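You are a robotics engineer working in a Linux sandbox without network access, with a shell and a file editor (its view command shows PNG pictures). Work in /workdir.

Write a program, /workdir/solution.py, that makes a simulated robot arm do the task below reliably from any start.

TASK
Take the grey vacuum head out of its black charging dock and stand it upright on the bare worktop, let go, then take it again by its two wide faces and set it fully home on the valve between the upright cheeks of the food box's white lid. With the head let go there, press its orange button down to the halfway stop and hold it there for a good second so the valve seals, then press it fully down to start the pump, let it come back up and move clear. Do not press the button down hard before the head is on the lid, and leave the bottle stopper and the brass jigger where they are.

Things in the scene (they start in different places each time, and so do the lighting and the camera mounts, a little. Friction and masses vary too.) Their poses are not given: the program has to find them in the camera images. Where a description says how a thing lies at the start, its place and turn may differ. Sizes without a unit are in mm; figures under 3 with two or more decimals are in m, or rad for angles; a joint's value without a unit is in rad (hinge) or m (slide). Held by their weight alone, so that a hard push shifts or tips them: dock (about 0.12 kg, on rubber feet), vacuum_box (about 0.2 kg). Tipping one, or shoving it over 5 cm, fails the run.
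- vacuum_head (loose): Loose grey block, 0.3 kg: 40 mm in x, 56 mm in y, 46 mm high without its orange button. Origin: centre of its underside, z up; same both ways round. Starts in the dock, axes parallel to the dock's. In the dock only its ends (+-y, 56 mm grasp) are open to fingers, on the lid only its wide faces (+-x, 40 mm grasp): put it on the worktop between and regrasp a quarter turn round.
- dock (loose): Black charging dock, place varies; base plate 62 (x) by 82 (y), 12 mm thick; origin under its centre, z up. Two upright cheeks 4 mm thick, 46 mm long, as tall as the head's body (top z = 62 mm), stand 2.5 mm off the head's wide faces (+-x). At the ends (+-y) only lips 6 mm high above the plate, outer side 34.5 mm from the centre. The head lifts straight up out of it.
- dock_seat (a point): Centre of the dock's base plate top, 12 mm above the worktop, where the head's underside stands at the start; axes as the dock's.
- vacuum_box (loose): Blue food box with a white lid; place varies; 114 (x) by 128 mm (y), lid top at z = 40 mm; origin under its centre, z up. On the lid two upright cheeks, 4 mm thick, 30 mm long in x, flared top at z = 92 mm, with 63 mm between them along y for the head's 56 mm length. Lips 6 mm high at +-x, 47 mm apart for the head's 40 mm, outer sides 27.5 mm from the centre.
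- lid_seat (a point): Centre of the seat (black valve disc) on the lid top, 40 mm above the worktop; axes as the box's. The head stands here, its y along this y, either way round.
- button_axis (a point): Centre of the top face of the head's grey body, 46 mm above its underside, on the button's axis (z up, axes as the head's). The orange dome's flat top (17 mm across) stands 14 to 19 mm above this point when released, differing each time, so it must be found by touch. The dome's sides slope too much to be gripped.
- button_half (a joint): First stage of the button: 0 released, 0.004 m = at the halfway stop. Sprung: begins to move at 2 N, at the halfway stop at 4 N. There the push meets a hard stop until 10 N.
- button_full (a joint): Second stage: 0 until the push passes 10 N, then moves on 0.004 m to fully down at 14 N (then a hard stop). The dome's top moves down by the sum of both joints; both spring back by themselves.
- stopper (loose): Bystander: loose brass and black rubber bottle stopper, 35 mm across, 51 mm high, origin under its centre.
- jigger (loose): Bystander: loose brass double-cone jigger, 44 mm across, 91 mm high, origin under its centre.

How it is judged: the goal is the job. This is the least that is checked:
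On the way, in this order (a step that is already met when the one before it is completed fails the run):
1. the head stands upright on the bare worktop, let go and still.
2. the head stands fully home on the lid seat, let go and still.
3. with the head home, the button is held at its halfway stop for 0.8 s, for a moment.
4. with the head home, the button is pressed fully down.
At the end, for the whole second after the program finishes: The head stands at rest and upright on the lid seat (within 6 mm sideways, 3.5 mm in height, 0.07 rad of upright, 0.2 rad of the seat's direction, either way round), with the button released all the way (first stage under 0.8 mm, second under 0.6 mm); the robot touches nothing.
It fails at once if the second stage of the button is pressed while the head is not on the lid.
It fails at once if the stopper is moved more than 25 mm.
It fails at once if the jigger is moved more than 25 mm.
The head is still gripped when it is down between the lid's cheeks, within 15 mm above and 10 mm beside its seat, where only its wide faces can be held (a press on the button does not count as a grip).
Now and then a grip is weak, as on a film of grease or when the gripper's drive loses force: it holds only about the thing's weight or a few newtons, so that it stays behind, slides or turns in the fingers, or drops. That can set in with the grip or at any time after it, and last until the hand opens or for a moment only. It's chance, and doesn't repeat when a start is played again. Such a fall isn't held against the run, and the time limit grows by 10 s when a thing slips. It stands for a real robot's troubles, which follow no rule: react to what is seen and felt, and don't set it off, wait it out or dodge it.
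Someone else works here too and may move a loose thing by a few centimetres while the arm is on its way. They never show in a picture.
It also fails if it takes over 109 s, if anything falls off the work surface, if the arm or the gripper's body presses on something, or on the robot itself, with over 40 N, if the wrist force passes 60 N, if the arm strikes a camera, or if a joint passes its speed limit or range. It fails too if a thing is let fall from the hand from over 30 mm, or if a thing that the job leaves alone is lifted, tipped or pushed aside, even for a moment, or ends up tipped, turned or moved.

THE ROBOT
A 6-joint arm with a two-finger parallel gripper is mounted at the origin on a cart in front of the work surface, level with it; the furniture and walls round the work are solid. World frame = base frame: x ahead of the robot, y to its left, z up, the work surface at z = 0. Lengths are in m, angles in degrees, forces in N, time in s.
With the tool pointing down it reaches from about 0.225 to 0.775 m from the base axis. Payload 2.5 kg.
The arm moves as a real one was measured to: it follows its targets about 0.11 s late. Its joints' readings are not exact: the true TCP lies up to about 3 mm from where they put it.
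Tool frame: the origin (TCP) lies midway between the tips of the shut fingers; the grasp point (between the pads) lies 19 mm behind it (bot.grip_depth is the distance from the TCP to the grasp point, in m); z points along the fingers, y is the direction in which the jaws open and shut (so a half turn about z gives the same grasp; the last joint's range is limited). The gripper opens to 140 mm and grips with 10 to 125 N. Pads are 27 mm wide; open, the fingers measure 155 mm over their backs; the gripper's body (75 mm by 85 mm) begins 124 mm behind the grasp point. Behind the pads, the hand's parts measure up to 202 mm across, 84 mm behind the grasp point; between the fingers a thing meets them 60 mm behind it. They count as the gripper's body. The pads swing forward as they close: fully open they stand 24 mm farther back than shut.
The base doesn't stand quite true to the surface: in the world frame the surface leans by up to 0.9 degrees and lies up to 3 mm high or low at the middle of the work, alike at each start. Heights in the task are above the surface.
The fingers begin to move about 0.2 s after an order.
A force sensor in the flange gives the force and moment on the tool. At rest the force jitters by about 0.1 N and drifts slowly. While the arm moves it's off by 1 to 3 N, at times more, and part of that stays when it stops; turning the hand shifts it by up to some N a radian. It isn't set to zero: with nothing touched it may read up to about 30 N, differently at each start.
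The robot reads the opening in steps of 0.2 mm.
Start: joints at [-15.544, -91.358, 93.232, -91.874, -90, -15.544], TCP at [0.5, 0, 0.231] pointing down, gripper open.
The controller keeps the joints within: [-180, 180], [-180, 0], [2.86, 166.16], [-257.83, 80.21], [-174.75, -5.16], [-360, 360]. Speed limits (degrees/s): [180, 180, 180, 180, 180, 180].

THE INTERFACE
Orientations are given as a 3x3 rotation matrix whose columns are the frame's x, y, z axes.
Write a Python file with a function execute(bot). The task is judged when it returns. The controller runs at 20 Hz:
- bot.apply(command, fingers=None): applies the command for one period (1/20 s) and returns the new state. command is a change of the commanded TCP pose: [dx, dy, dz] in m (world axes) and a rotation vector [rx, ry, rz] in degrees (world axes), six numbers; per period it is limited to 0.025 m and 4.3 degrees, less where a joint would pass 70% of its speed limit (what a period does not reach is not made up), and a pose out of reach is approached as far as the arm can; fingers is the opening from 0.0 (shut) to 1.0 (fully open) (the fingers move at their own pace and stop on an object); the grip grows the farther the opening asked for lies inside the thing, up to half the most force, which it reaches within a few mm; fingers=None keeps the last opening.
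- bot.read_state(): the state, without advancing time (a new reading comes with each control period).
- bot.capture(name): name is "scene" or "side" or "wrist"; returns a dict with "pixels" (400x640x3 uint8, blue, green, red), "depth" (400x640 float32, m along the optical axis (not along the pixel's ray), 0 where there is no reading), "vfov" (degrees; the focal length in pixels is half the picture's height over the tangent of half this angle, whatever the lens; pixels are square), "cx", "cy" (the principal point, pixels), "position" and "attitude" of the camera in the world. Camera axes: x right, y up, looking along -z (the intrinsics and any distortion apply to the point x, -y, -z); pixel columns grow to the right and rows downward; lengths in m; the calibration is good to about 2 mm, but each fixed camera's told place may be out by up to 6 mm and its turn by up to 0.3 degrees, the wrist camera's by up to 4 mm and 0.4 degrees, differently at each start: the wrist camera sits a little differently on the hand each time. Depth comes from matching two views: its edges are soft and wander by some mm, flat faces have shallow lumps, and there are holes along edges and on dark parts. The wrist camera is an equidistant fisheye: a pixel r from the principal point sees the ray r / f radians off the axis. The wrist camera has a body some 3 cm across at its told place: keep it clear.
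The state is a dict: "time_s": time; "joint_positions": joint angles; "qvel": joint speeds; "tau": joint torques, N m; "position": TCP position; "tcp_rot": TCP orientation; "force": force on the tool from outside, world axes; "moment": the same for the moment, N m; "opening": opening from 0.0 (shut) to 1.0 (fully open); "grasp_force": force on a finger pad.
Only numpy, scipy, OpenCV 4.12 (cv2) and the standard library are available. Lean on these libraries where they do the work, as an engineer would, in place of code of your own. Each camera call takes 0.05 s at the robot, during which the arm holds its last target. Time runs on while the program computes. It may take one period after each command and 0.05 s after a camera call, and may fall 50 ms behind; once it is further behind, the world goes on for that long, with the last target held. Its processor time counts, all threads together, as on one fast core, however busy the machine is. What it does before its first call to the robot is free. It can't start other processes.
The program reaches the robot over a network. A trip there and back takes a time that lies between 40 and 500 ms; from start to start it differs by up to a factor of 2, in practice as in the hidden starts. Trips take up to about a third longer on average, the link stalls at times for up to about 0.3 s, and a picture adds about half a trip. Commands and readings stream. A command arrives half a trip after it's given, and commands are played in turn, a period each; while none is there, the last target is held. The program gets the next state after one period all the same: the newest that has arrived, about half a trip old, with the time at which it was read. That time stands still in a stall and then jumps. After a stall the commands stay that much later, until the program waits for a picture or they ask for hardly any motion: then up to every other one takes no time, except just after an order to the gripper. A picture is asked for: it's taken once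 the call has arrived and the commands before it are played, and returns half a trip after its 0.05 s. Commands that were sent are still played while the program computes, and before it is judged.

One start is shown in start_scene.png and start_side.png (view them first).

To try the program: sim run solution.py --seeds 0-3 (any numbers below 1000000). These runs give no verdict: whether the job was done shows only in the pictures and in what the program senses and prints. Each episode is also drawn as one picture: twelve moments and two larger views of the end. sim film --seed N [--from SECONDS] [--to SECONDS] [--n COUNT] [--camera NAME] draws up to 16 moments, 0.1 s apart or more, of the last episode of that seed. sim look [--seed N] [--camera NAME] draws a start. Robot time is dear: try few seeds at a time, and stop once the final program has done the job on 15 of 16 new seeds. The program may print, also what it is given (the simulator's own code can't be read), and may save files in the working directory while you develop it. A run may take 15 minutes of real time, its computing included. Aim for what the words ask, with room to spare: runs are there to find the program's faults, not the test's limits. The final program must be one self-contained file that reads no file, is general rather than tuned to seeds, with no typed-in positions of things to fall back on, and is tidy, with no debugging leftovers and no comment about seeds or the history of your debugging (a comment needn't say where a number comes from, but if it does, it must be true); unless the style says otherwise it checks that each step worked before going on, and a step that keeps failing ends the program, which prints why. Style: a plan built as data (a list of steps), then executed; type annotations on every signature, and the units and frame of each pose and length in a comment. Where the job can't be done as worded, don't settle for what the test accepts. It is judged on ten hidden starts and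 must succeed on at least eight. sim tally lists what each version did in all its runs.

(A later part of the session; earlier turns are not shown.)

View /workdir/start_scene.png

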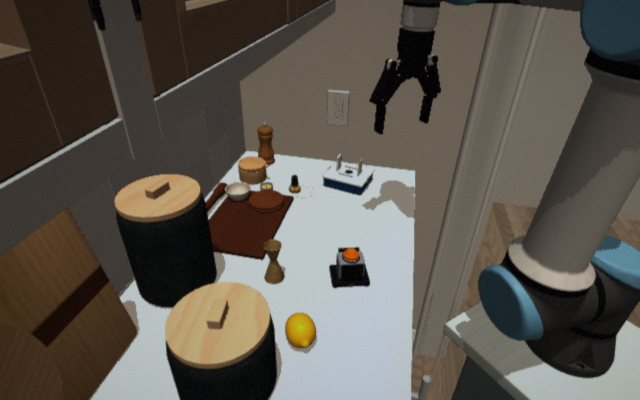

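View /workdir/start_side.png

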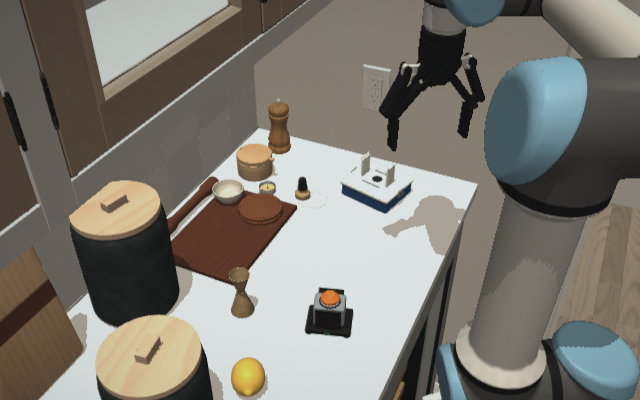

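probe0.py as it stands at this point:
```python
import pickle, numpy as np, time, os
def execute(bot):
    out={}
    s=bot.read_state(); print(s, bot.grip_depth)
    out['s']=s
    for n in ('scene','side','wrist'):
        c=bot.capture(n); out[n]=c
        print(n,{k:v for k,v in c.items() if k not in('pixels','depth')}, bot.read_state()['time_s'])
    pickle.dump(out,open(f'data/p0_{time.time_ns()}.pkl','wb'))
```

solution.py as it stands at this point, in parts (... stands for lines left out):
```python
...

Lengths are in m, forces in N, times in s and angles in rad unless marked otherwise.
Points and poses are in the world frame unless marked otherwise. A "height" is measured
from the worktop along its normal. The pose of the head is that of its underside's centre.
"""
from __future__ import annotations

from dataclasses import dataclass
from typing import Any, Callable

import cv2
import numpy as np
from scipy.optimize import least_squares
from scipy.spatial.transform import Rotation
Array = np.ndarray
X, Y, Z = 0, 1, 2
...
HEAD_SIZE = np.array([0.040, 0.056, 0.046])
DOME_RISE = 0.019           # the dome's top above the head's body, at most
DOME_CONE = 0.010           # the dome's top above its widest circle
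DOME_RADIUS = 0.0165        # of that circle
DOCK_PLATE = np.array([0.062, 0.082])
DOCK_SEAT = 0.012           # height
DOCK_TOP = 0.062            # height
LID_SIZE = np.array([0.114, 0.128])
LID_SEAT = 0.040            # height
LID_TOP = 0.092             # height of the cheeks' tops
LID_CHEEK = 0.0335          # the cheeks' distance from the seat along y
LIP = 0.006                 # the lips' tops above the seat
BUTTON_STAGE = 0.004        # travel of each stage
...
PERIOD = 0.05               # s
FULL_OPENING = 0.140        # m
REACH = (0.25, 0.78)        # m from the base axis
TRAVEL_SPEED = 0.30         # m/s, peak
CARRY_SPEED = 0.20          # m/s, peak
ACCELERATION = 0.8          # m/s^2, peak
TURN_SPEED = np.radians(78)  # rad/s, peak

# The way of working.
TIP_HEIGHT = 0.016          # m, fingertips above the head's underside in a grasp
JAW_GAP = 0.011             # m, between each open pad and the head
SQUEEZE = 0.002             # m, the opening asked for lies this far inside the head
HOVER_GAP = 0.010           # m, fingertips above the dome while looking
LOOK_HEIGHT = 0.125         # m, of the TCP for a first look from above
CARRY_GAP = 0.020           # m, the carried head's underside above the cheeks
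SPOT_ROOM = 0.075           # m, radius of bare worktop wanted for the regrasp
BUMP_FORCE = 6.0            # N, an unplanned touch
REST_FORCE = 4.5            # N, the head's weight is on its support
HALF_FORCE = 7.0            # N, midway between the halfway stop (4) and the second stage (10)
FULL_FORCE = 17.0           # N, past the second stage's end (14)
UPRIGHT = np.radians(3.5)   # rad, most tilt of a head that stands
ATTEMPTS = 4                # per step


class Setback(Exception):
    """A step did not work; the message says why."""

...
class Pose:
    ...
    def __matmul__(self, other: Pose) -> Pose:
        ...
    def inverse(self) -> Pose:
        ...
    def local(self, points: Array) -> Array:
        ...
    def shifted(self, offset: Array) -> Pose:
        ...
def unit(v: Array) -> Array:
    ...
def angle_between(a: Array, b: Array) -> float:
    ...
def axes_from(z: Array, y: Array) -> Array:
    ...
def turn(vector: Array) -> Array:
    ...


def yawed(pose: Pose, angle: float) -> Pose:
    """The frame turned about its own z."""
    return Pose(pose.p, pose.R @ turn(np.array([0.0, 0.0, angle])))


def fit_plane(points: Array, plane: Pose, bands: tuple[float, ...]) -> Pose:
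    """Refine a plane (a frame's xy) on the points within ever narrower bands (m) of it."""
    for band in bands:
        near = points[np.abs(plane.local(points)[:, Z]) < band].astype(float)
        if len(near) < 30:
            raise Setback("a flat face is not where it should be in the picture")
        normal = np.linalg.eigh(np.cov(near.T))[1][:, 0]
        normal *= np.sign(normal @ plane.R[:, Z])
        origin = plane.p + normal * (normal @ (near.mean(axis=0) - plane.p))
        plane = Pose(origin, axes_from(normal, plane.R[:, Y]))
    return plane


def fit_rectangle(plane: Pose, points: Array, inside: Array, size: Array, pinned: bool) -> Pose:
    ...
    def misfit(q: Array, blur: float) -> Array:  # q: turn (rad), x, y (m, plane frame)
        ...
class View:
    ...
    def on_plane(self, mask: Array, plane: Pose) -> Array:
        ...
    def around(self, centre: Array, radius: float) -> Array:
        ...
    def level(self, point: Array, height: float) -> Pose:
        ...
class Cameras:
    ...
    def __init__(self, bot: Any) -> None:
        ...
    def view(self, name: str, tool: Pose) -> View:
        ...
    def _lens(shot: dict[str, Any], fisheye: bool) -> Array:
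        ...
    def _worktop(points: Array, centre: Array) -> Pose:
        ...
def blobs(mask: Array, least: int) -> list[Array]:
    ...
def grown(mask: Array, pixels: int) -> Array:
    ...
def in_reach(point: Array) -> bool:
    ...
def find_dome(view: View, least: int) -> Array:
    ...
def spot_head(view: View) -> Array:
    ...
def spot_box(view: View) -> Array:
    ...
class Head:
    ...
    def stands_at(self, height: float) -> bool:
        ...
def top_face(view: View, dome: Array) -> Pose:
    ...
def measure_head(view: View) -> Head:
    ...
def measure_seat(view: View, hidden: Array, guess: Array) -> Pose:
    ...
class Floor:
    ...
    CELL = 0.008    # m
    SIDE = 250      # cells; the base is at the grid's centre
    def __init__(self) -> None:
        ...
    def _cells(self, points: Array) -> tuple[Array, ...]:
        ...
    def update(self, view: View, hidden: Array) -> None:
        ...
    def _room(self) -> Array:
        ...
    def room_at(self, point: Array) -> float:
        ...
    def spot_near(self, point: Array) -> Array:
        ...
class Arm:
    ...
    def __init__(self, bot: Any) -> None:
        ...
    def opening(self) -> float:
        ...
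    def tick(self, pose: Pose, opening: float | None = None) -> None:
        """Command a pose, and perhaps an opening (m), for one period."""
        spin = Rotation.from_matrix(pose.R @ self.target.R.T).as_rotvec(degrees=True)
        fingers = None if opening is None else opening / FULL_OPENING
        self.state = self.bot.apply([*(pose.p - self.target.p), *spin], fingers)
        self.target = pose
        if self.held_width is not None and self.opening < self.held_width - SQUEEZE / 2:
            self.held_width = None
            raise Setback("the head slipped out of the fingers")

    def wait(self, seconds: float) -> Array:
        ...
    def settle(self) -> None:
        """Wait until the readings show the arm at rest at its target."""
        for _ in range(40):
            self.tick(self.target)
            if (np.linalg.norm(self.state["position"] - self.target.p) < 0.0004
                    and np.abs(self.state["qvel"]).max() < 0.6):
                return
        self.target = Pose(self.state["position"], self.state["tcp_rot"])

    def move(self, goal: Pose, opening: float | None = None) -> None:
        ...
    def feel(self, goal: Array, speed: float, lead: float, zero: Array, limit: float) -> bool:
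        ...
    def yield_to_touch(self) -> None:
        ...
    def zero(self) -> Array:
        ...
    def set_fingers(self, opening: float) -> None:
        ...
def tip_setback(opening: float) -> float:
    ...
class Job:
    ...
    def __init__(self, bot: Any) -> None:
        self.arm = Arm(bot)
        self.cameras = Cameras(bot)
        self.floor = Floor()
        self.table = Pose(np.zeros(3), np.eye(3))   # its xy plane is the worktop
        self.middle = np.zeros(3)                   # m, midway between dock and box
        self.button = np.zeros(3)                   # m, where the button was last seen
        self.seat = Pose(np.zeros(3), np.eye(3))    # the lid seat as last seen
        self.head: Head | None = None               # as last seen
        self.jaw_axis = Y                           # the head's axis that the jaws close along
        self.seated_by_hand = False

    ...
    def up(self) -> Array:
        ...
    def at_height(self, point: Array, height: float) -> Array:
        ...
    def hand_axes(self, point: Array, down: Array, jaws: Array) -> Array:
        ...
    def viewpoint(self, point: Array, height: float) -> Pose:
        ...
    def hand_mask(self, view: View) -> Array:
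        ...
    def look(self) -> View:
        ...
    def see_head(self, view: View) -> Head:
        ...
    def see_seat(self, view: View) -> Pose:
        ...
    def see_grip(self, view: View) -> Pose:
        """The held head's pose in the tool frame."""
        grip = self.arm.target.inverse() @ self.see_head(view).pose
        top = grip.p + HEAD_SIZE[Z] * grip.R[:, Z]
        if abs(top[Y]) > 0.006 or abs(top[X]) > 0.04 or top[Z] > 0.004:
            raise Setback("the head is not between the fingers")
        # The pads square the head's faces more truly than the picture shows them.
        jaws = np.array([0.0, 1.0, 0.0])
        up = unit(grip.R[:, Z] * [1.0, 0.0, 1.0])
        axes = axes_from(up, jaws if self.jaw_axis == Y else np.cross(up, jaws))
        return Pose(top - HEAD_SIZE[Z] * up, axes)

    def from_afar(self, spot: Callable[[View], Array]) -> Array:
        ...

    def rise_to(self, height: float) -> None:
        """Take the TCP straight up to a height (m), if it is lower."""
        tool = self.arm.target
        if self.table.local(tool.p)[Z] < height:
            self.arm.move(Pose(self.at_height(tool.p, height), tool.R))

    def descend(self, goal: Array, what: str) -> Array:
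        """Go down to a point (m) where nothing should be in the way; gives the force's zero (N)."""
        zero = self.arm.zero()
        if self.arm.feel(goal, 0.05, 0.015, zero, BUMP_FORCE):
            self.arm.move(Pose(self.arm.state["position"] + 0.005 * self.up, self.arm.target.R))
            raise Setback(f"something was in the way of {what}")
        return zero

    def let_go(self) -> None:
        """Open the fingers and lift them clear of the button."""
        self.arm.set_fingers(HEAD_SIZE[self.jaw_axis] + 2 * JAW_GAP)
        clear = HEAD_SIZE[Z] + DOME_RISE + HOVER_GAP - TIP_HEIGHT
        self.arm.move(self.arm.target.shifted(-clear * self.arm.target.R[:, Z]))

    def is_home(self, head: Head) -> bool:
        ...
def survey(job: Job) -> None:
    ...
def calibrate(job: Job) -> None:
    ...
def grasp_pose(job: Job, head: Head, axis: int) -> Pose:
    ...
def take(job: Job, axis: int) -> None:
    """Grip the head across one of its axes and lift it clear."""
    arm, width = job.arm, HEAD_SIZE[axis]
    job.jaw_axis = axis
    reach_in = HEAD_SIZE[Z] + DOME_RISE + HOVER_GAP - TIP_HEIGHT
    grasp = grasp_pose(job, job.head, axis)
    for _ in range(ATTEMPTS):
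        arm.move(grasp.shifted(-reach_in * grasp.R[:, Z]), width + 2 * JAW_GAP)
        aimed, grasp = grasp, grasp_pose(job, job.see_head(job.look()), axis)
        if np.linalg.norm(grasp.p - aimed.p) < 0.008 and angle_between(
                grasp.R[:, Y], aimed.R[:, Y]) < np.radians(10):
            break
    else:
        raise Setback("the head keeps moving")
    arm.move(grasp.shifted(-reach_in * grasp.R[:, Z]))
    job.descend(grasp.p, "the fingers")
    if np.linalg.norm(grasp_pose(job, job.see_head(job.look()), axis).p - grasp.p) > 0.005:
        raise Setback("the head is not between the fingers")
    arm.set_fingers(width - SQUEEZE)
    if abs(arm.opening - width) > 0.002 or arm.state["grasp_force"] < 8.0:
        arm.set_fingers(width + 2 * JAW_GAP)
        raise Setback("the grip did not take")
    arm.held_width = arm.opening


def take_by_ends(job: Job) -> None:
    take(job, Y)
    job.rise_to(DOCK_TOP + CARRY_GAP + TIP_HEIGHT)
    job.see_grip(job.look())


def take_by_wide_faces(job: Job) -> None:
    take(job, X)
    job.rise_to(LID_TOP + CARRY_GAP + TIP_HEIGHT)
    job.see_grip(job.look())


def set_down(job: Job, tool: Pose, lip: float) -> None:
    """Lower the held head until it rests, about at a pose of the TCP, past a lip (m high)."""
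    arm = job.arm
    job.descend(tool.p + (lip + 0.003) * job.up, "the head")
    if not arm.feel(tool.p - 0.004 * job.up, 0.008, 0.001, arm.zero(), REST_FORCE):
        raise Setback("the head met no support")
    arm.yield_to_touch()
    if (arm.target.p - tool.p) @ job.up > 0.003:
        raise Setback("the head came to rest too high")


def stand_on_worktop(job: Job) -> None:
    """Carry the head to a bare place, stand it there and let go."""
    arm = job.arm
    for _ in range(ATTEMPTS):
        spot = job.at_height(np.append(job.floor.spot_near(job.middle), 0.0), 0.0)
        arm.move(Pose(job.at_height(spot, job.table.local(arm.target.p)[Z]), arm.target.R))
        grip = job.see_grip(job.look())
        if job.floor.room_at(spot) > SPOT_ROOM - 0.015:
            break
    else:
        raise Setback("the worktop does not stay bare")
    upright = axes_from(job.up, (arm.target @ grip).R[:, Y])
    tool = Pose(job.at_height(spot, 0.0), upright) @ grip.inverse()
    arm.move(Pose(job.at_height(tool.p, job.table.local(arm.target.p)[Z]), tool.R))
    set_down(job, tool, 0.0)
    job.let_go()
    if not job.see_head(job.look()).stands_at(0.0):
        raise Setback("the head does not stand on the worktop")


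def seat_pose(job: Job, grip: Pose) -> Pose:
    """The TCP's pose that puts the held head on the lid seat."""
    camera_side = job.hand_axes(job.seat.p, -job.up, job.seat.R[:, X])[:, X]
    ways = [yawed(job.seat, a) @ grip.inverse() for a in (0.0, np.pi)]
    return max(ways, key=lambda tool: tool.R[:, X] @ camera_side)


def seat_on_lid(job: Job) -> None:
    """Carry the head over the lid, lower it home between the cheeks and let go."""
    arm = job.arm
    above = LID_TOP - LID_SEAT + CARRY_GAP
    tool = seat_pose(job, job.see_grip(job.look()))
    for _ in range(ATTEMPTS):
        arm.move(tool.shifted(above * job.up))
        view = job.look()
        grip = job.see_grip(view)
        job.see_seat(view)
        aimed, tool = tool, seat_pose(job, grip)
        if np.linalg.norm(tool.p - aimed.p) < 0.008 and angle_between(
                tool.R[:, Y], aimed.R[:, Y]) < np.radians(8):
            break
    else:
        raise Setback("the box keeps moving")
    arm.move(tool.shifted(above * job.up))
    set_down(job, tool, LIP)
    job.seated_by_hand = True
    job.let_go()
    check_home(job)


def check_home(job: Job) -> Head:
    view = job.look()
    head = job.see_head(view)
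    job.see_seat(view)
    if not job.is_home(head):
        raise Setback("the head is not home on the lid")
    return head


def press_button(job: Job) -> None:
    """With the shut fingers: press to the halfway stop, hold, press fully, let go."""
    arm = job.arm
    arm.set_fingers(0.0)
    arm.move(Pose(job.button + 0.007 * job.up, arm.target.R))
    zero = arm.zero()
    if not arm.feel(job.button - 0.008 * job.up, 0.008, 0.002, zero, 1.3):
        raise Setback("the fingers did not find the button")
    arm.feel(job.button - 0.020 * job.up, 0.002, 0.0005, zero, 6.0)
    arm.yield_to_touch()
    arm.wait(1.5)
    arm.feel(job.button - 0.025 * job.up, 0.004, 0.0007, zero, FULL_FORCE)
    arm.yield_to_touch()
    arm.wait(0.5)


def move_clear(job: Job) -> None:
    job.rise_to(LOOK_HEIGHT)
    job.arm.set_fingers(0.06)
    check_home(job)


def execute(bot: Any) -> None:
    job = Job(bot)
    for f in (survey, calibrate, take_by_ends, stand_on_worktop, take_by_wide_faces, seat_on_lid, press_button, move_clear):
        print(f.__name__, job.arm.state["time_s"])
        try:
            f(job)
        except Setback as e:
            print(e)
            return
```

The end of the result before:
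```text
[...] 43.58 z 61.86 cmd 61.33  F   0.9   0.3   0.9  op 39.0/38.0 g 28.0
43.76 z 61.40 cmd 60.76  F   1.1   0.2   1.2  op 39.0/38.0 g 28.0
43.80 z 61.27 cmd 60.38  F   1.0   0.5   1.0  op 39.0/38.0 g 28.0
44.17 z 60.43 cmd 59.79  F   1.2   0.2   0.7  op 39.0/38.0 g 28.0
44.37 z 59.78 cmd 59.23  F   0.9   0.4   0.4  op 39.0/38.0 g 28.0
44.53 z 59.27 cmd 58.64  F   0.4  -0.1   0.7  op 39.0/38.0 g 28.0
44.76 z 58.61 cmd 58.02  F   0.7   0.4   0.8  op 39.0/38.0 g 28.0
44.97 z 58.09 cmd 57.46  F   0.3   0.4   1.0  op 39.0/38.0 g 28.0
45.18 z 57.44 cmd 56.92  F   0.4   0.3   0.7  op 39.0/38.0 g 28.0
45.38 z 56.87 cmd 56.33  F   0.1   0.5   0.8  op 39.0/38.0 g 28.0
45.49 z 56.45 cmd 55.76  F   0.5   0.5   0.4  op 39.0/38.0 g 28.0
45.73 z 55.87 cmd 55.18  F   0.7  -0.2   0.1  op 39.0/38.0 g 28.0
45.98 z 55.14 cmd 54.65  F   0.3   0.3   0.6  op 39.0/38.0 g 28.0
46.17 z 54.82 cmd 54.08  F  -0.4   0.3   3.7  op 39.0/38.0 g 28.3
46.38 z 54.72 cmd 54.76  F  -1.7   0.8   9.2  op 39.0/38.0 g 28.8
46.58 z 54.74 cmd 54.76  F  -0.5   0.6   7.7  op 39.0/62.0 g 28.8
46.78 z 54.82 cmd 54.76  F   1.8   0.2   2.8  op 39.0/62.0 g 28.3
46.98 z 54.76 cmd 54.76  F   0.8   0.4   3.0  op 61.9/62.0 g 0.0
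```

```bash
cd /workdir; python3 - <<'E'
s=open('solution.py').read()
def between(a,b,new):
    global s
    i=s.index(a); j=s.index(b,i) if b else len(s)
    s=s[:i]+new+s[j:]
def rep(a,b):
    global s
    assert s.count(a)==1,(a,s.count(a)); s=s.replace(a,b)
rep("from dataclasses","from collections import Counter, deque\nfrom dataclasses")
rep("SQUEEZE = 0.002 ","SQUEEZE = 0.0018")
rep("BUMP_FORCE =","FIRM_GRIP = 10.0            # N on a pad, at least\nBUMP_FORCE =")
rep("HALF_FORCE =","SPRING_FORCE = 3.4          # N, the first stage about 3 mm down\nHALF_FORCE =")
rep("UPRIGHT = np","STIFFNESS = 16000.0         # N/m, at most, of the arm against a hard stop\nUPRIGHT = np")
rep("""between the pads

    @property""","""between the pads
        self.delay = 0.5                        # s, from a command to the reading that shows it
        self.trail: deque[Array] = deque([self.target.p], maxlen=25)    # m, newest first

    @property""")
between("        if self.held_width is not None and self.opening <","    def wait(",'''        self._time_the_link()
        if self.held_width is not None and self.opening < self.held_width - SQUEEZE + 0.0003:
            self.held_width = None
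            raise Setback("the head slipped out of the fingers")

    def _time_the_link(self) -> None:
        """While the arm travels, see how many periods ago its newest reading was commanded."""
        self.trail.appendleft(self.target.p)
        trail = np.array(self.trail)
        age = int(np.argmin(np.linalg.norm(trail - self.state["position"], axis=1)))
        if 0 < age < len(trail) - 1 and np.linalg.norm(np.diff(trail[age - 1:age + 2], axis=0),
                                                        axis=1).min() > 0.001:
            self.delay += 0.05 * ((age + 1) * PERIOD - self.delay)

''')
rep("self.target.p) < 0.0004\n","self.target.p) < 0.0008\n")
between("    def feel(","    def zero(",'''    def feel(self, goal: Array, overshoot: float, touched: Callable[[], bool]) -> bool:
        """Go straight to a point (m) until the readings show a touch; tells whether they did.

        The pace is such that the command is only the overshoot (m) further on by the time
        a touch is known, and the arm stands still while no new readings come.
        """
        step = overshoot / self.delay * PERIOD
        read_at, linger = -1.0, self.delay
        while linger > 0:
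            fresh, read_at = self.state["time_s"] > read_at, self.state["time_s"]
            left = goal - self.target.p
            if np.linalg.norm(left) < 1e-7:
                linger -= PERIOD * fresh
            self.tick(self.target.shifted(left * min(1.0, fresh * step / (np.linalg.norm(left) + 1e-12))))
            if touched():
                return True
        return False

    def pushed(self, zero: Array, limit: float) -> Callable[[], bool]:
        """A test for a force that differs from its zero by more than a limit (N)."""
        return lambda: bool(np.linalg.norm(self.state["force"] - zero) > limit)

    def yield_to_touch(self) -> None:
        """Take back what was commanded beyond the newest reading."""
        self.tick(Pose(self.state["position"], self.target.R))

''')
rep("""        self.seated_by_hand = False
""","""        self.grip = Pose(np.zeros(3), np.eye(3))    # the held head as last seen, tool frame
        self.has_stood = False                      # on the worktop, let go
        self.seated_by_hand = False
        self.pump_started = False
""")
rep("        return Pose(top - HEAD_SIZE[Z] * up, axes)\n","        self.grip = Pose(top - HEAD_SIZE[Z] * up, axes)\n        return self.grip\n")
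between("    def descend(","    def let_go(",'''    def lift_head(self, obstacle: float) -> None:
        """Lift the held head clear of things of a height (m), and of the lid if that is near."""
        if np.linalg.norm((self.arm.target.p - self.seat.p)[:2]) < 0.13:
            obstacle = LID_TOP
        self.rise_to(obstacle + CARRY_GAP + max(self.grip.p[Z], TIP_HEIGHT))

    def descend(self, goal: Array, overshoot: float, what: str) -> None:
        """Go down to a point (m) with nothing expected in the way; overshoot in m."""
        arm = self.arm
        if arm.feel(goal, overshoot, arm.pushed(arm.zero(), BUMP_FORCE)):
            arm.yield_to_touch()
            arm.move(arm.target.shifted(0.004 * self.up))
            raise Setback(f"something was in the way of {what}")

''')
between('''    arm.move(grasp.shifted(-reach_in * grasp.R[:, Z]))
    job.descend''',None,'''    arm.move(grasp.shifted(-reach_in * grasp.R[:, Z]))
    job.descend(grasp.p, 0.014, "the fingers")
    view = job.look()
    if np.linalg.norm(grasp_pose(job, job.see_head(view), axis).p - grasp.p) > 0.005:
        raise Setback("the head is not between the fingers")
    job.see_grip(view)
    arm.set_fingers(width - SQUEEZE)
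    if abs(arm.opening - width) > 0.002 or arm.state["grasp_force"] < FIRM_GRIP:
        arm.set_fingers(width + 2 * JAW_GAP)
        raise Setback("the grip did not take")
    arm.held_width = width


def take_by_ends(job: Job) -> None:
    """Grip the head by its ends and lift it out of the dock, or from wherever it fell."""
    take(job, job.jaw_axis)
    job.lift_head(DOCK_TOP)
    job.see_grip(job.look())


def take_by_wide_faces(job: Job) -> None:
    """Grip the head by its wide faces and lift it as high as the lid's cheeks need."""
    take(job, X)
    job.lift_head(LID_TOP)
    job.see_grip(job.look())
    if not grip_is_sound(job):
        raise Setback("the head has shifted in the fingers")


def grip_is_sound(job: Job) -> bool:
    """Whether the head is held firmly, deeply and squarely enough to go over the box."""
    return bool(job.grip.p[Z] < TIP_HEIGHT + 0.008
                and angle_between(job.grip.R[:, Z], np.array([0.0, 0.0, -1.0])) < np.radians(10)
                and job.arm.state["grasp_force"] > FIRM_GRIP)


def set_down(job: Job, place: Pose, lip: float) -> None:
    """Lower the held head from above a pose until it rests there, past a lip (m high)."""
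    arm = job.arm

    def tool_at(gap: float) -> Pose:    # gap: m, the head above its place
        return place.shifted(gap * job.up) @ job.grip.inverse()

    arm.move(tool_at(place.local((arm.target @ job.grip).p)[Z]))
    job.descend(tool_at(lip + 0.008).p, 0.014, "the head")
    job.see_grip(job.look())
    arm.move(tool_at(lip + 0.004))
    job.descend(tool_at(0.0018).p, 0.0012, "the head")
    if not arm.feel(tool_at(-0.004).p, 0.0005, arm.pushed(arm.state["force"], REST_FORCE)):
        raise Setback("the head met no support")
    arm.yield_to_touch()


def stand_on_worktop(job: Job) -> None:
    """Carry the head to a bare place, stand it there and let go."""
    arm = job.arm
    for _ in range(ATTEMPTS):
        spot = np.append(job.floor.spot_near(job.middle), 0.0)
        arm.move(Pose(job.at_height(spot, job.table.local(arm.target.p)[Z]), arm.target.R))
        job.see_grip(job.look())
        if job.floor.room_at(spot) > SPOT_ROOM - 0.015:
            break
    else:
        raise Setback("the worktop does not stay bare")
    upright = axes_from(job.up, (arm.target @ job.grip).R[:, Y])
    set_down(job, Pose(job.at_height(spot, 0.0), upright), 0.0)
    job.let_go()
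    if not job.see_head(job.look()).stands_at(0.0):
        raise Setback("the head does not stand on the worktop")
    job.has_stood = True


def seat_for_hand(job: Job) -> Pose:
    """The lid seat, the way round that keeps the camera off the walls."""
    camera_side = job.hand_axes(job.seat.p, -job.up, job.seat.R[:, X])[:, X]
    return max((yawed(job.seat, a) for a in (0.0, np.pi)),
               key=lambda seat: (seat @ job.grip.inverse()).R[:, X] @ camera_side)


def seat_on_lid(job: Job) -> None:
    """Carry the head over the lid, lower it home between the cheeks and let go."""
    seat = seat_for_hand(job)
    for _ in range(ATTEMPTS):
        job.arm.move(seat.shifted((LID_TOP - LID_SEAT + CARRY_GAP) * job.up) @ job.grip.inverse())
        view = job.look()
        job.see_grip(view)
        job.see_seat(view)
        aimed, seat = seat, seat_for_hand(job)
        if agree(seat, aimed):
            break
    else:
        raise Setback("the box keeps moving")
    set_down(job, seat, LIP)
    job.seated_by_hand = True
    job.let_go()
    check_home(job)


def check_home(job: Job) -> Head:
    view = job.look()
    head = job.see_head(view)
    job.see_seat(view)
    if not job.is_home(head):
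        raise Setback("the head is not home on the lid")
    return head


def touch_button(job: Job) -> Array:
    """Feel for the button with the shut fingers; gives the TCP's last place (m) above it."""
    arm = job.arm
    arm.set_fingers(0.0)
    arm.move(Pose(job.button + 0.007 * job.up, arm.target.R))
    wrist_feels = arm.pushed(arm.zero(), 3.5)
    pad_zero, free_at = arm.state["grasp_force"], [arm.state["position"]]

    def touched() -> bool:
        if arm.state["grasp_force"] > pad_zero + 0.4 or wrist_feels():
            return True
        free_at.append(arm.state["position"])
        return False

    if not arm.feel(job.button - 0.007 * job.up, 0.0016, touched):
        raise Setback("the fingers did not find the button")
    return free_at[-1]


def hold_halfway(job: Job, zero: Array) -> None:
    """Keep the push between the halfway stop and the second stage for a good second."""
    arm, held = job.arm, 0.0
    arm.wait(arm.delay + 0.1)
    for _ in range(24):
        error = HALF_FORCE - (arm.wait(0.25) - zero) @ job.up
        held = held + 0.25 if abs(error) < 1.5 else 0.0
        if held >= HALF_HOLD:
            return
        if held == 0.0:
            arm.tick(arm.target.shifted(-error / STIFFNESS * job.up))
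            arm.wait(arm.delay + 0.1)
    raise Setback("the push would not stay at the halfway stop")


def press_button(job: Job) -> None:
    """Press the button to its halfway stop, hold it there, then press it fully down."""
    arm, up = job.arm, job.up
    top = touch_button(job)

    def travel() -> float:  # m, of the button
        return float((top - arm.state["position"]) @ up)

    def push_over(limit: float) -> Callable[[], bool]:  # limit: N
        return lambda: bool((arm.state["force"] - zero) @ up > limit)

    # The spring's known force sets the sensor's zero afresh just short of the stop.
    arm.move(Pose(top - 0.0031 * up, arm.target.R))
    arm.wait(arm.delay)
    zero = arm.wait(0.25) - SPRING_FORCE * up
    if not arm.feel(top - 0.008 * up, 0.0002, push_over(HALF_FORCE - 2.0)):
        raise Setback("the button has no halfway stop where it should")
    hold_halfway(job, zero)
    halfway = travel()
    if abs(halfway - BUTTON_STAGE) > 0.002:
        raise Setback("the button stopped elsewhere than halfway")
    bottomed = arm.feel(top - 0.013 * up, 0.0005, push_over(FULL_FORCE))
    arm.wait(0.3)
    if not bottomed or travel() - halfway < BUTTON_STAGE - 0.0002:
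        raise Setback("the button did not go fully down")
    job.pump_started = True


def move_clear(job: Job) -> None:
    """Let the button come up, move away and see that all is as it should be."""
    released = job.head.dome
    job.rise_to(LOOK_HEIGHT + 0.01)
    job.arm.set_fingers(HEAD_SIZE[X] + 2 * JAW_GAP)
    if check_home(job).dome < released - 0.002:
        raise Setback("the button has not come back up")


# ---------------------------------------------------------------- recovery

def crowding(job: Job, view: View, head: Head, axis: int) -> int:
    """How many readings lie where the fingers would go to grip the head across an axis."""
    own = grasp_pose(job, head, axis).local(
        view.points[view.around(head.pose.p, 0.10) & ~job.hand_mask(view)])
    aside = np.abs(own[:, Y]) - HEAD_SIZE[axis] / 2
    return int(np.sum((np.abs(own[:, X]) < 0.015) & (aside > 0.004) & (aside < JAW_GAP + 0.012)
                      & (own[:, Z] < 0.0) & (own[:, Z] > -0.06)))


def find_head_again(job: Job) -> View:
    """With the empty hand above everything, look at the head from over it."""
    job.rise_to(LOOK_HEIGHT)
    job.arm.set_fingers(HEAD_SIZE[Y] + 2 * JAW_GAP)
    view = job.look()
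    try:
        button = spot_head(view)
    except Setback:
        button = job.from_afar(spot_head)
    if np.linalg.norm((button - job.arm.target.p)[:2]) > 0.015:
        height = max(LOOK_HEIGHT, job.table.local(button)[Z] + 0.03)
        job.arm.move(Pose(job.at_height(button, height),
                          job.hand_axes(button, -job.up, job.arm.target.R[:, Y])))
        view = job.look()
    job.see_head(view)
    return view


def regroup(job: Job) -> Callable[[Job], None]:
    """Get clear after a setback, see how things stand and give the action to go on with."""
    if job.arm.held_width is not None:
        job.lift_head(DOCK_TOP)
        job.see_grip(job.look())
        if job.has_stood and job.jaw_axis == X and grip_is_sound(job):
            job.lift_head(LID_TOP)
            return seat_on_lid
        return stand_on_worktop
    view = find_head_again(job)
    head = job.head
    if head.height > LID_SEAT / 2:
        job.see_seat(view)
    if job.is_home(head) and job.seated_by_hand:
        return move_clear if job.pump_started else press_button
    job.seated_by_hand = job.pump_started = False
    job.has_stood |= head.stands_at(0.0)
    in_the_way = {axis: crowding(job, view, head, axis) for axis in (Y, X)}
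    job.jaw_axis = min(in_the_way, key=in_the_way.get)
    if job.has_stood and (job.jaw_axis == X or in_the_way[X] < 10):
        return take_by_wide_faces
    return take_by_ends


# ---------------------------------------------------------------- the plan

@dataclass(frozen=True)
class Step:
    name: str
    action: Callable[[Job], None]   # raises Setback unless it has worked
    regroups: bool = True           # after a setback, look where to go on; else just repeat


PLAN = [
    Step("find the head and the box", survey, regroups=False),
    Step("calibrate the wrist camera", calibrate, regroups=False),
    Step("take the head by its ends", take_by_ends),
    Step("stand the head on the worktop", stand_on_worktop),
    Step("take the head by its wide faces", take_by_wide_faces),
    Step("set the head home on the lid", seat_on_lid),
    Step("press the button in two stages", press_button),
    Step("move clear", move_clear),
]


def execute(bot: Any) -> None:
    """Run the plan, going back after a setback, until it is done or a step keeps failing."""
    job, failures = Job(bot), Counter()
    actions = [step.action for step in PLAN]
    index, must_regroup = 0, False
    while index < len(PLAN):
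        try:
            if must_regroup:
                index = actions.index(regroup(job))
            PLAN[index].action(job)
            index, must_regroup = index + 1, False
        except Setback as setback:
            step = PLAN[index]
            print(f"{job.arm.state['time_s']:.1f} s, {step.name}: {setback}")
            failures[step.name] += 1
            if failures[step.name] >= ATTEMPTS:
                print(f"Giving up: cannot {step.name}.")
                return
            must_regroup = step.regroups
    print("Done: the head is home on the lid and the pump is started.")
''')
rep("""        if np.linalg.norm(grasp.p - aimed.p) < 0.008 and angle_between(
                grasp.R[:, Y], aimed.R[:, Y]) < np.radians(10):
""","        if agree(grasp, aimed):\n")
rep("def fit_plane(",'''def agree(a: Pose, b: Pose) -> bool:
    """Whether two measurements of a pose are near enough to be of a thing that lies still."""
    return bool(np.linalg.norm(a.p - b.p) < 0.008
                and angle_between(a.R[:, Y], b.R[:, Y]) < np.radians(10))


def fit_plane(''')
rep("FULL_FORCE =","HALF_HOLD = 1.5             # s\nFULL_FORCE =")
open('solution.py','w').write(s)
w=open('wrap.txt').read()
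w=w.replace("def execute(bot):","""def _t(f):
    def g(job,*a):
        t=job.arm.state['time_s']; r=f(job,*a)
        if VERBOSE: print('  ok',f.__name__,'%.1f-%.1f'%(t,job.arm.state['time_s']),'delay %.2f'%job.arm.delay, ('padF %.1f'%job.arm.state['grasp_force']), job.cameras.mount_shift*1e3 if f.__name__=='calibrate' else '')
        return r
    return g
_new={st.action.__name__:_t(st.action) for st in PLAN}
PLAN=[Step(st.name,_new[st.action.__name__],st.regroups) for st in PLAN]
globals().update(_new); hold_halfway=_t(hold_halfway)
def execute(bot):""")
open('wrap.txt','w').write(w)
E
cat solution.py wrap.txt > dev.py; sim run dev.py --seeds 2-5
```

```text
seed 2: ran (69.43 s, 1.48 s of it while the program computed)
  peaks (forces smoothed over 0.04 s; joint_speed as a share of its limit): {'wrist_N': 22.04, 'joint_speed': 0.42}; upsets: ['vacuum_box was moved 19 mm at 3.0 s']
  printed:
          4.3 see_seat [676.2 -14.3  39.8] yaw 109.7
      ok survey 0.0-4.3 delay 0.37 padF 0.0 
          7.6 see_head [357.6 254.8  10.5] yaw 121.8 h 12.3 tilt 0.0 dome 18.8
         10.3 see_head [356.8 251.5  10.5] yaw 121.8 h 12.3 tilt 0.0 dome 18.7
      ok calibrate 4.3-10.3 delay 0.43 padF 0.0 [ 2.1 -0.1  0. ]
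         12.4 see_head [359.  253.5  10.5] yaw 120.9 h 12.3 tilt 0.0 dome 18.8
         15.7 see_head [359.1 253.5  10.4] yaw 121.6 h 12.4 tilt 0.0 dome 18.7
         15.7 see_head [359.1 253.5  10.4] yaw 121.6 h 12.4 tilt 0.0 dome 18.7
         15.7 see_grip [ 0.1 -0.1 13.4] tilt 0.0 open 78.0 F 0.0
         17.7 see_head [358.8 252.7  82. ] yaw 121.7 h 83.7 tilt 0.0 dome 18.7
         17.7 see_grip [ 0.7 -0.2 14. ] tilt -0.0 open 55.1 F 26.4
      ok take_by_ends 10.3-17.7 delay 0.39 padF 26.4 
         19.9 see_head [499.7 131.2  82.9] yaw 121.9 h 84.1 tilt 0.0 dome 18.8
         19.9 see_grip [ 0.6 -0.3 14.1] tilt -0.0 open 55.1 F 26.4
         23.8 see_head [499.8 131.9   7. ] yaw 121.2 h 8.3 tilt 0.0 dome 18.7
         23.8 see_grip [ 0.7 -0.2 14. ] tilt -0.0 open 55.1 F 26.4
         29.8 see_head [499.8 131.9  -1.4] yaw 121.1 h -0.1 tilt 0.0 dome 18.8
      ok stand_on_worktop 17.7-29.8 delay 0.37 padF 0.0 
         32.3 see_head [499.7 131.4  -1.4] yaw 121.6 h -0.1 tilt 0.0 dome 18.8
         35.4 see_head [499.8 131.6  -1.6] yaw 121.9 h -0.1 tilt 0.0 dome 18.9
         35.4 see_head [499.8 131.6  -1.6] yaw 121.9 h -0.1 tilt 0.0 dome 18.9
         35.4 see_grip [-0.2  0.2 15. ] tilt 0.0 open 61.9 F 0.0
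         37.6 see_head [501.5 132.5 112.8] yaw 121.2 h 113.8 tilt 4.1 dome 17.3
         37.6 see_grip [-3.4 -0.4 13.8] tilt 4.2 open 39.2 F 25.2
      ok take_by_wide_faces 29.8-37.6 delay 0.37 padF 25.2 
         40.2 see_head [671.7 -14.9 110.3] yaw 110.2 h 110.4 tilt 4.1 dome 18.7
         40.2 see_grip [ 0.1  0.1 15.5] tilt 0.0 open 39.2 F 25.2
         40.2 see_seat [675.7 -14.7  39.9] yaw 109.4
         43.7 see_head [675.6 -15.   53.8] yaw 110.3 h 54.1 tilt 0.0 dome 18.8
         43.7 see_grip [ 0.1 -0.2 15.5] tilt 0.0 open 39.2 F 25.2
         51.5 see_head [675.5 -14.9  39.7] yaw 109.2 h 39.9 tilt 0.0 dome 18.8
         51.5 see_seat [674.8 -15.3  39.8] yaw 109.4
      ok seat_on_lid 37.6-51.5 delay 0.35 padF 0.0 
      ok hold_halfway 59.3-61.4 delay 0.35 padF 3.5 
      ok press_button 51.5-65.9 delay 0.35 padF 10.5 
         67.5 see_head [676.3 -14.9  39.7] yaw 107.7 h 39.9 tilt 0.0 dome 18.7
         67.5 see_seat [675.2 -15.4  39.8] yaw 109.2
      ok move_clear 65.9-67.5 delay 0.35 padF 0.0 
    Done: the head is home on the lid and the pump is started.
    rec 386
seed 3: ran (67.15 s, 1.46 s of it while the program computed)
  peaks (forces smoothed over 0.04 s; joint_speed as a share of its limit): {'wrist_N': 20.91, 'joint_speed': 0.51}; upsets: ['vacuum_box was moved 25 mm at 2.0 s']
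  printed:
          3.8 see_seat [627.   -4.2  40.1] yaw 149.9
      ok survey 0.0-3.8 delay 0.37 padF 0.0 
          7.1 see_head [450.9 246.4  12.5] yaw 139.5 h 12.6 tilt 0.0 dome 14.7
          9.8 see_head [452.4 245.2  12.5] yaw 136.9 h 12.5 tilt 0.0 dome 14.8
      ok calibrate 3.8-9.8 delay 0.36 padF 0.0 [-0.2  0.1  0. ]
         11.8 see_head [451.  245.3  12.3] yaw 137.5 h 12.5 tilt 0.0 dome 14.9
         14.9 see_head [450.9 245.6  12.4] yaw 137.8 h 12.6 tilt 0.0 dome 14.9
         14.9 see_head [450.9 245.6  12.4] yaw 137.8 h 12.6 tilt 0.0 dome 14.9
         14.9 see_grip [-0.2 -0.1 13.2] tilt -0.0 open 78.0 F 0.0
         17.2 see_head [449.9 245.1  84.2] yaw 139.3 h 84.4 tilt 0.0 dome 14.9
         17.2 see_grip [-0.2  0.2 13.6] tilt -0.0 open 55.1 F 25.8
      ok take_by_ends 9.8-17.2 delay 0.34 padF 25.8 
         19.1 see_head [530.9 107.7  84.4] yaw 140.3 h 84.7 tilt 0.0 dome 14.9
         19.1 see_grip [-0.1  0.  13.7] tilt -0.0 open 55.1 F 25.9
         22.4 see_head [531.5 107.9   7.8] yaw 138.3 h 7.9 tilt 0.0 dome 14.9
         22.4 see_grip [-0.3  0.4 13.7] tilt -0.0 open 55.1 F 25.9
         27.5 see_head [532.2 107.9  -0.1] yaw 137.9 h 0.1 tilt 0.0 dome 14.9
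      ok stand_on_worktop 17.2-27.5 delay 0.35 padF 0.0 
         30.0 see_head [532.  107.9  -0.1] yaw 137.4 h 0.1 tilt 0.0 dome 14.8
         32.8 see_head [532.  108.1  -0. ] yaw 137.0 h 0.1 tilt 0.0 dome 14.9
         32.8 see_head [532.  108.1  -0. ] yaw 137.0 h 0.1 tilt 0.0 dome 14.9
         32.8 see_grip [-0.2  0.2 14.7] tilt 0.0 open 61.9 F 0.0
         35.1 see_head [530.6 107.7 112.8] yaw 136.9 h 113.1 tilt 0.0 dome 14.8
         35.1 see_grip [ 0.   0.3 15.1] tilt 0.0 open 39.2 F 24.8
      ok take_by_wide_faces 27.5-35.1 delay 0.35 padF 24.8 
         39.2 see_head [625.7  -4.7 111.9] yaw 150.1 h 112.0 tilt 0.0 dome 14.9
         39.2 see_grip [-0.4 -0.  15.2] tilt -0.2 open 39.2 F 24.8
         39.2 see_seat [628.3  -3.4  40. ] yaw 150.0
         42.8 see_head [628.2  -3.3  54. ] yaw 150.3 h 53.9 tilt 0.0 dome 14.9
         42.8 see_grip [-0.3 -0.  15.2] tilt -0.2 open 39.2 F 24.8
         49.4 see_head [628.1  -3.6  40.3] yaw 149.2 h 40.4 tilt 0.0 dome 14.9
         49.4 see_seat [629.1  -2.6  40. ] yaw 149.6
      ok seat_on_lid 35.1-49.4 delay 0.35 padF 0.0 
      ok hold_halfway 57.2-59.3 delay 0.35 padF 3.2 
      ok press_button 49.4-63.7 delay 0.35 padF 10.0 
         65.2 see_head [628.5  -3.6  40.3] yaw 148.2 h 40.3 tilt 0.0 dome 14.8
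         65.2 see_seat [629.4  -2.8  40. ] yaw 149.5
      ok move_clear 63.7-65.2 delay 0.35 padF 0.0 
    Done: the head is home on the lid and the pump is started.
    rec 4492
seed 4: ran (67.88 s, 1.44 s of it while the program computed)
  peaks (forces smoothed over 0.04 s; joint_speed as a share of its limit): {'wrist_N': 21.03, 'joint_speed': 0.52}
  printed:
          4.2 see_seat [652.2 -71.2  36.5] yaw 116.9
      ok survey 0.0-4.2 delay 0.39 padF 0.0 
          7.6 see_head [396.3 222.2   8.2] yaw 115.5 h 12.5 tilt 0.0 dome 16.4
         10.3 see_head [396.5 220.3   8.1] yaw 116.1 h 12.4 tilt 0.0 dome 16.5
      ok calibrate 4.2-10.3 delay 0.36 padF 0.0 [-1.2  0.4  0. ]
         11.8 see_head [395.6 221.1   7.7] yaw 115.5 h 12.3 tilt 0.0 dome 16.7
         14.8 see_head [395.8 221.5   7.7] yaw 116.1 h 12.4 tilt 0.0 dome 16.6
         14.8 see_head [395.8 221.5   7.7] yaw 116.1 h 12.4 tilt 0.0 dome 16.6
         14.8 see_grip [-0.2 -0.3 13.3] tilt 0.0 open 78.0 F 0.0
         17.1 see_head [394.4 220.6  79.2] yaw 116.0 h 83.8 tilt 0.0 dome 16.7
         17.1 see_grip [ 0.   0.5 14.1] tilt 0.0 open 55.1 F 27.3
      ok take_by_ends 10.3-17.1 delay 0.35 padF 27.3 
         19.2 see_head [514.6  75.5  79.9] yaw 116.5 h 84.1 tilt 0.0 dome 16.7
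         19.2 see_grip [-0.1  0.5 14. ] tilt -0.0 open 55.1 F 27.3
         22.5 see_head [516.   75.9   3.8] yaw 115.8 h 8.1 tilt 0.0 dome 16.8
         22.5 see_grip [-0.   0.5 14. ] tilt -0.0 open 55.1 F 27.3
         28.0 see_head [515.8  75.9  -4.3] yaw 115.8 h 0.0 tilt 0.0 dome 16.7
      ok stand_on_worktop 17.1-28.0 delay 0.35 padF 0.0 
         30.5 see_head [515.9  76.3  -4.4] yaw 115.5 h -0.1 tilt 0.0 dome 16.6
         33.4 see_head [516.   76.4  -4.5] yaw 115.3 h -0.1 tilt 0.0 dome 16.7
         33.4 see_head [516.   76.4  -4.5] yaw 115.3 h -0.1 tilt 0.0 dome 16.7
         33.4 see_grip [-0.1  0.1 14.9] tilt 0.0 open 61.9 F 0.0
         35.9 see_head [514.8  76.3 108.3] yaw 116.3 h 112.5 tilt 0.0 dome 16.6
         35.9 see_grip [-0.2  0.3 15.2] tilt 0.0 open 39.2 F 26.3
      ok take_by_wide_faces 28.0-35.9 delay 0.35 padF 26.3 
         38.2 see_head [651.2 -71.3 108.3] yaw 117.0 h 111.9 tilt 0.0 dome 16.6
         38.2 see_grip [-0.   0.5 15.4] tilt 0.1 open 39.2 F 26.3
         38.2 see_seat [653.3 -71.1  36.4] yaw 116.8
         41.8 see_head [653.2 -71.2  50.3] yaw 117.5 h 54.0 tilt 0.0 dome 16.6
         41.8 see_grip [-0.1  0.5 15.5] tilt 0.1 open 39.2 F 26.3
         49.3 see_head [653.5 -71.5  36.2] yaw 117.2 h 40.0 tilt 0.0 dome 16.7
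         49.3 see_seat [653.2 -71.5  36.2] yaw 116.7
      ok seat_on_lid 35.9-49.3 delay 0.41 padF 0.0 
      ok hold_halfway 57.5-59.6 delay 0.41 padF 3.2 
      ok press_button 49.3-64.5 delay 0.41 padF 9.9 
         66.0 see_head [653.1 -71.6  36.4] yaw 115.9 h 40.1 tilt 0.0 dome 16.6
         66.0 see_seat [653.4 -71.5  36.3] yaw 116.2
      ok move_clear 64.5-66.0 delay 0.39 padF 0.0 
    Done: the head is home on the lid and the pump is started.
    rec 11473
seed 5: ran (74.5 s, 1.73 s of it while the program computed)
  peaks (forces smoothed over 0.04 s; joint_speed as a share of its limit): {'wrist_N': 20.3, 'joint_speed': 0.51}
  printed:
          4.3 see_seat [670.5 -35.4  36.5] yaw 124.9
      ok survey 0.0-4.3 delay 0.41 padF 0.0 
          7.6 see_head [396.4 219.5   8.1] yaw 114.6 h 12.7 tilt 0.0 dome 15.9
         10.3 see_head [393.2 217.1   7.9] yaw 113.5 h 12.6 tilt 0.0 dome 15.8
      ok calibrate 4.3-10.3 delay 0.37 padF 0.0 [-2.3 -0.4  0. ]
         11.5 see_head [393.6 219.4   8. ] yaw 114.6 h 12.6 tilt 0.0 dome 16.0
         14.7 see_head [393.7 219.8   8.3] yaw 113.9 h 12.7 tilt 0.0 dome 16.1
         14.7 see_head [393.7 219.8   8.3] yaw 113.9 h 12.7 tilt 0.0 dome 16.1
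         14.7 see_grip [-0.2 -0.3 13.1] tilt 0.0 open 78.0 F 0.0
    16.5 s, take the head by its ends: the head slipped out of the fingers
         17.8 see_head [393.4 219.6   7.9] yaw 113.8 h 12.6 tilt 0.0 dome 15.8
         19.0 see_head [393.4 219.5   8.1] yaw 113.7 h 12.6 tilt 0.0 dome 16.1
         21.8 see_head [393.5 219.8   8.3] yaw 113.7 h 12.7 tilt 0.0 dome 16.1
         21.8 see_head [393.5 219.8   8.3] yaw 113.7 h 12.7 tilt 0.0 dome 16.1
         21.8 see_grip [-0.2 -0.2 13.1] tilt -0.0 open 78.0 F 0.0
         23.9 see_head [392.4 219.1  79.8] yaw 116.9 h 84.4 tilt 0.0 dome 16.1
         23.9 see_grip [ 0.1  0.3 13.8] tilt -0.0 open 55.1 F 28.0
      ok take_by_ends 17.8-23.9 delay 0.37 padF 28.0 
         26.0 see_head [523.2  91.3  75. ] yaw 115.5 h 79.1 tilt 0.0 dome 16.1
         26.0 see_grip [ 0.3  0.2 19.5] tilt -0.0 open 55.1 F 25.3
         29.3 see_head [523.9  92.4   3.9] yaw 114.9 h 7.8 tilt 0.0 dome 16.2
         29.3 see_grip [-0.1  0.  19.5] tilt -0.0 open 55.1 F 25.3
         34.9 see_head [523.7  91.9  -3.9] yaw 113.7 h 0.2 tilt 0.0 dome 16.0
      ok stand_on_worktop 23.9-34.9 delay 0.41 padF 0.0 
         37.2 see_head [523.6  91.7  -3.9] yaw 113.4 h 0.1 tilt 0.0 dome 16.2
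         40.5 see_head [523.8  91.8  -3.6] yaw 113.7 h 0.2 tilt 0.0 dome 16.1
         40.5 see_head [523.8  91.8  -3.6] yaw 113.7 h 0.2 tilt 0.0 dome 16.1
         40.5 see_grip [-0.3 -0.  14.5] tilt 0.0 open 61.9 F 0.0
         42.9 see_head [522.5  91.3 109.2] yaw 114.3 h 113.4 tilt 0.0 dome 15.9
         42.9 see_grip [-0.1 -0.1 14.9] tilt 0.0 open 39.2 F 26.1
      ok take_by_wide_faces 34.9-42.9 delay 0.36 padF 26.1 
         45.1 see_head [669.5 -35.6 108.2] yaw 125.8 h 111.7 tilt 0.0 dome 16.0
         45.1 see_grip [ 0.1  0.1 15.2] tilt 0.0 open 39.2 F 26.1
         45.1 see_seat [672.9 -38.8  36.6] yaw 125.1
         48.6 see_head [673.  -38.9  50.6] yaw 125.2 h 53.8 tilt 0.0 dome 16.0
         48.6 see_grip [-0.1 -0.1 15.2] tilt 0.0 open 39.2 F 26.1
         55.7 see_head [672.4 -38.9  37. ] yaw 126.6 h 40.4 tilt 0.0 dome 16.3
         55.7 see_seat [673.  -38.9  36.5] yaw 125.0
      ok seat_on_lid 42.9-55.7 delay 0.41 padF 0.0 
      ok hold_halfway 63.7-65.8 delay 0.41 padF 3.0 
      ok press_button 55.7-71.0 delay 0.41 padF 9.7 
         72.6 see_head [673.  -39.2  36.8] yaw 126.0 h 40.4 tilt 0.0 dome 16.3
         72.6 see_seat [673.4 -38.5  36.5] yaw 124.4
      ok move_clear 71.0-72.6 delay 0.39 padF 0.0 
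    Done: the head is home on the lid and the pump is started.
    rec 1904
seed 2 drawn, picture: /workdir/pics/film_13_2.png
seed 3 drawn, picture: /workdir/pics/film_13_3.png
seed 4 drawn, picture: /workdir/pics/film_13_4.png
seed 5 drawn, picture: /workdir/pics/film_13_5.png
4 run
```

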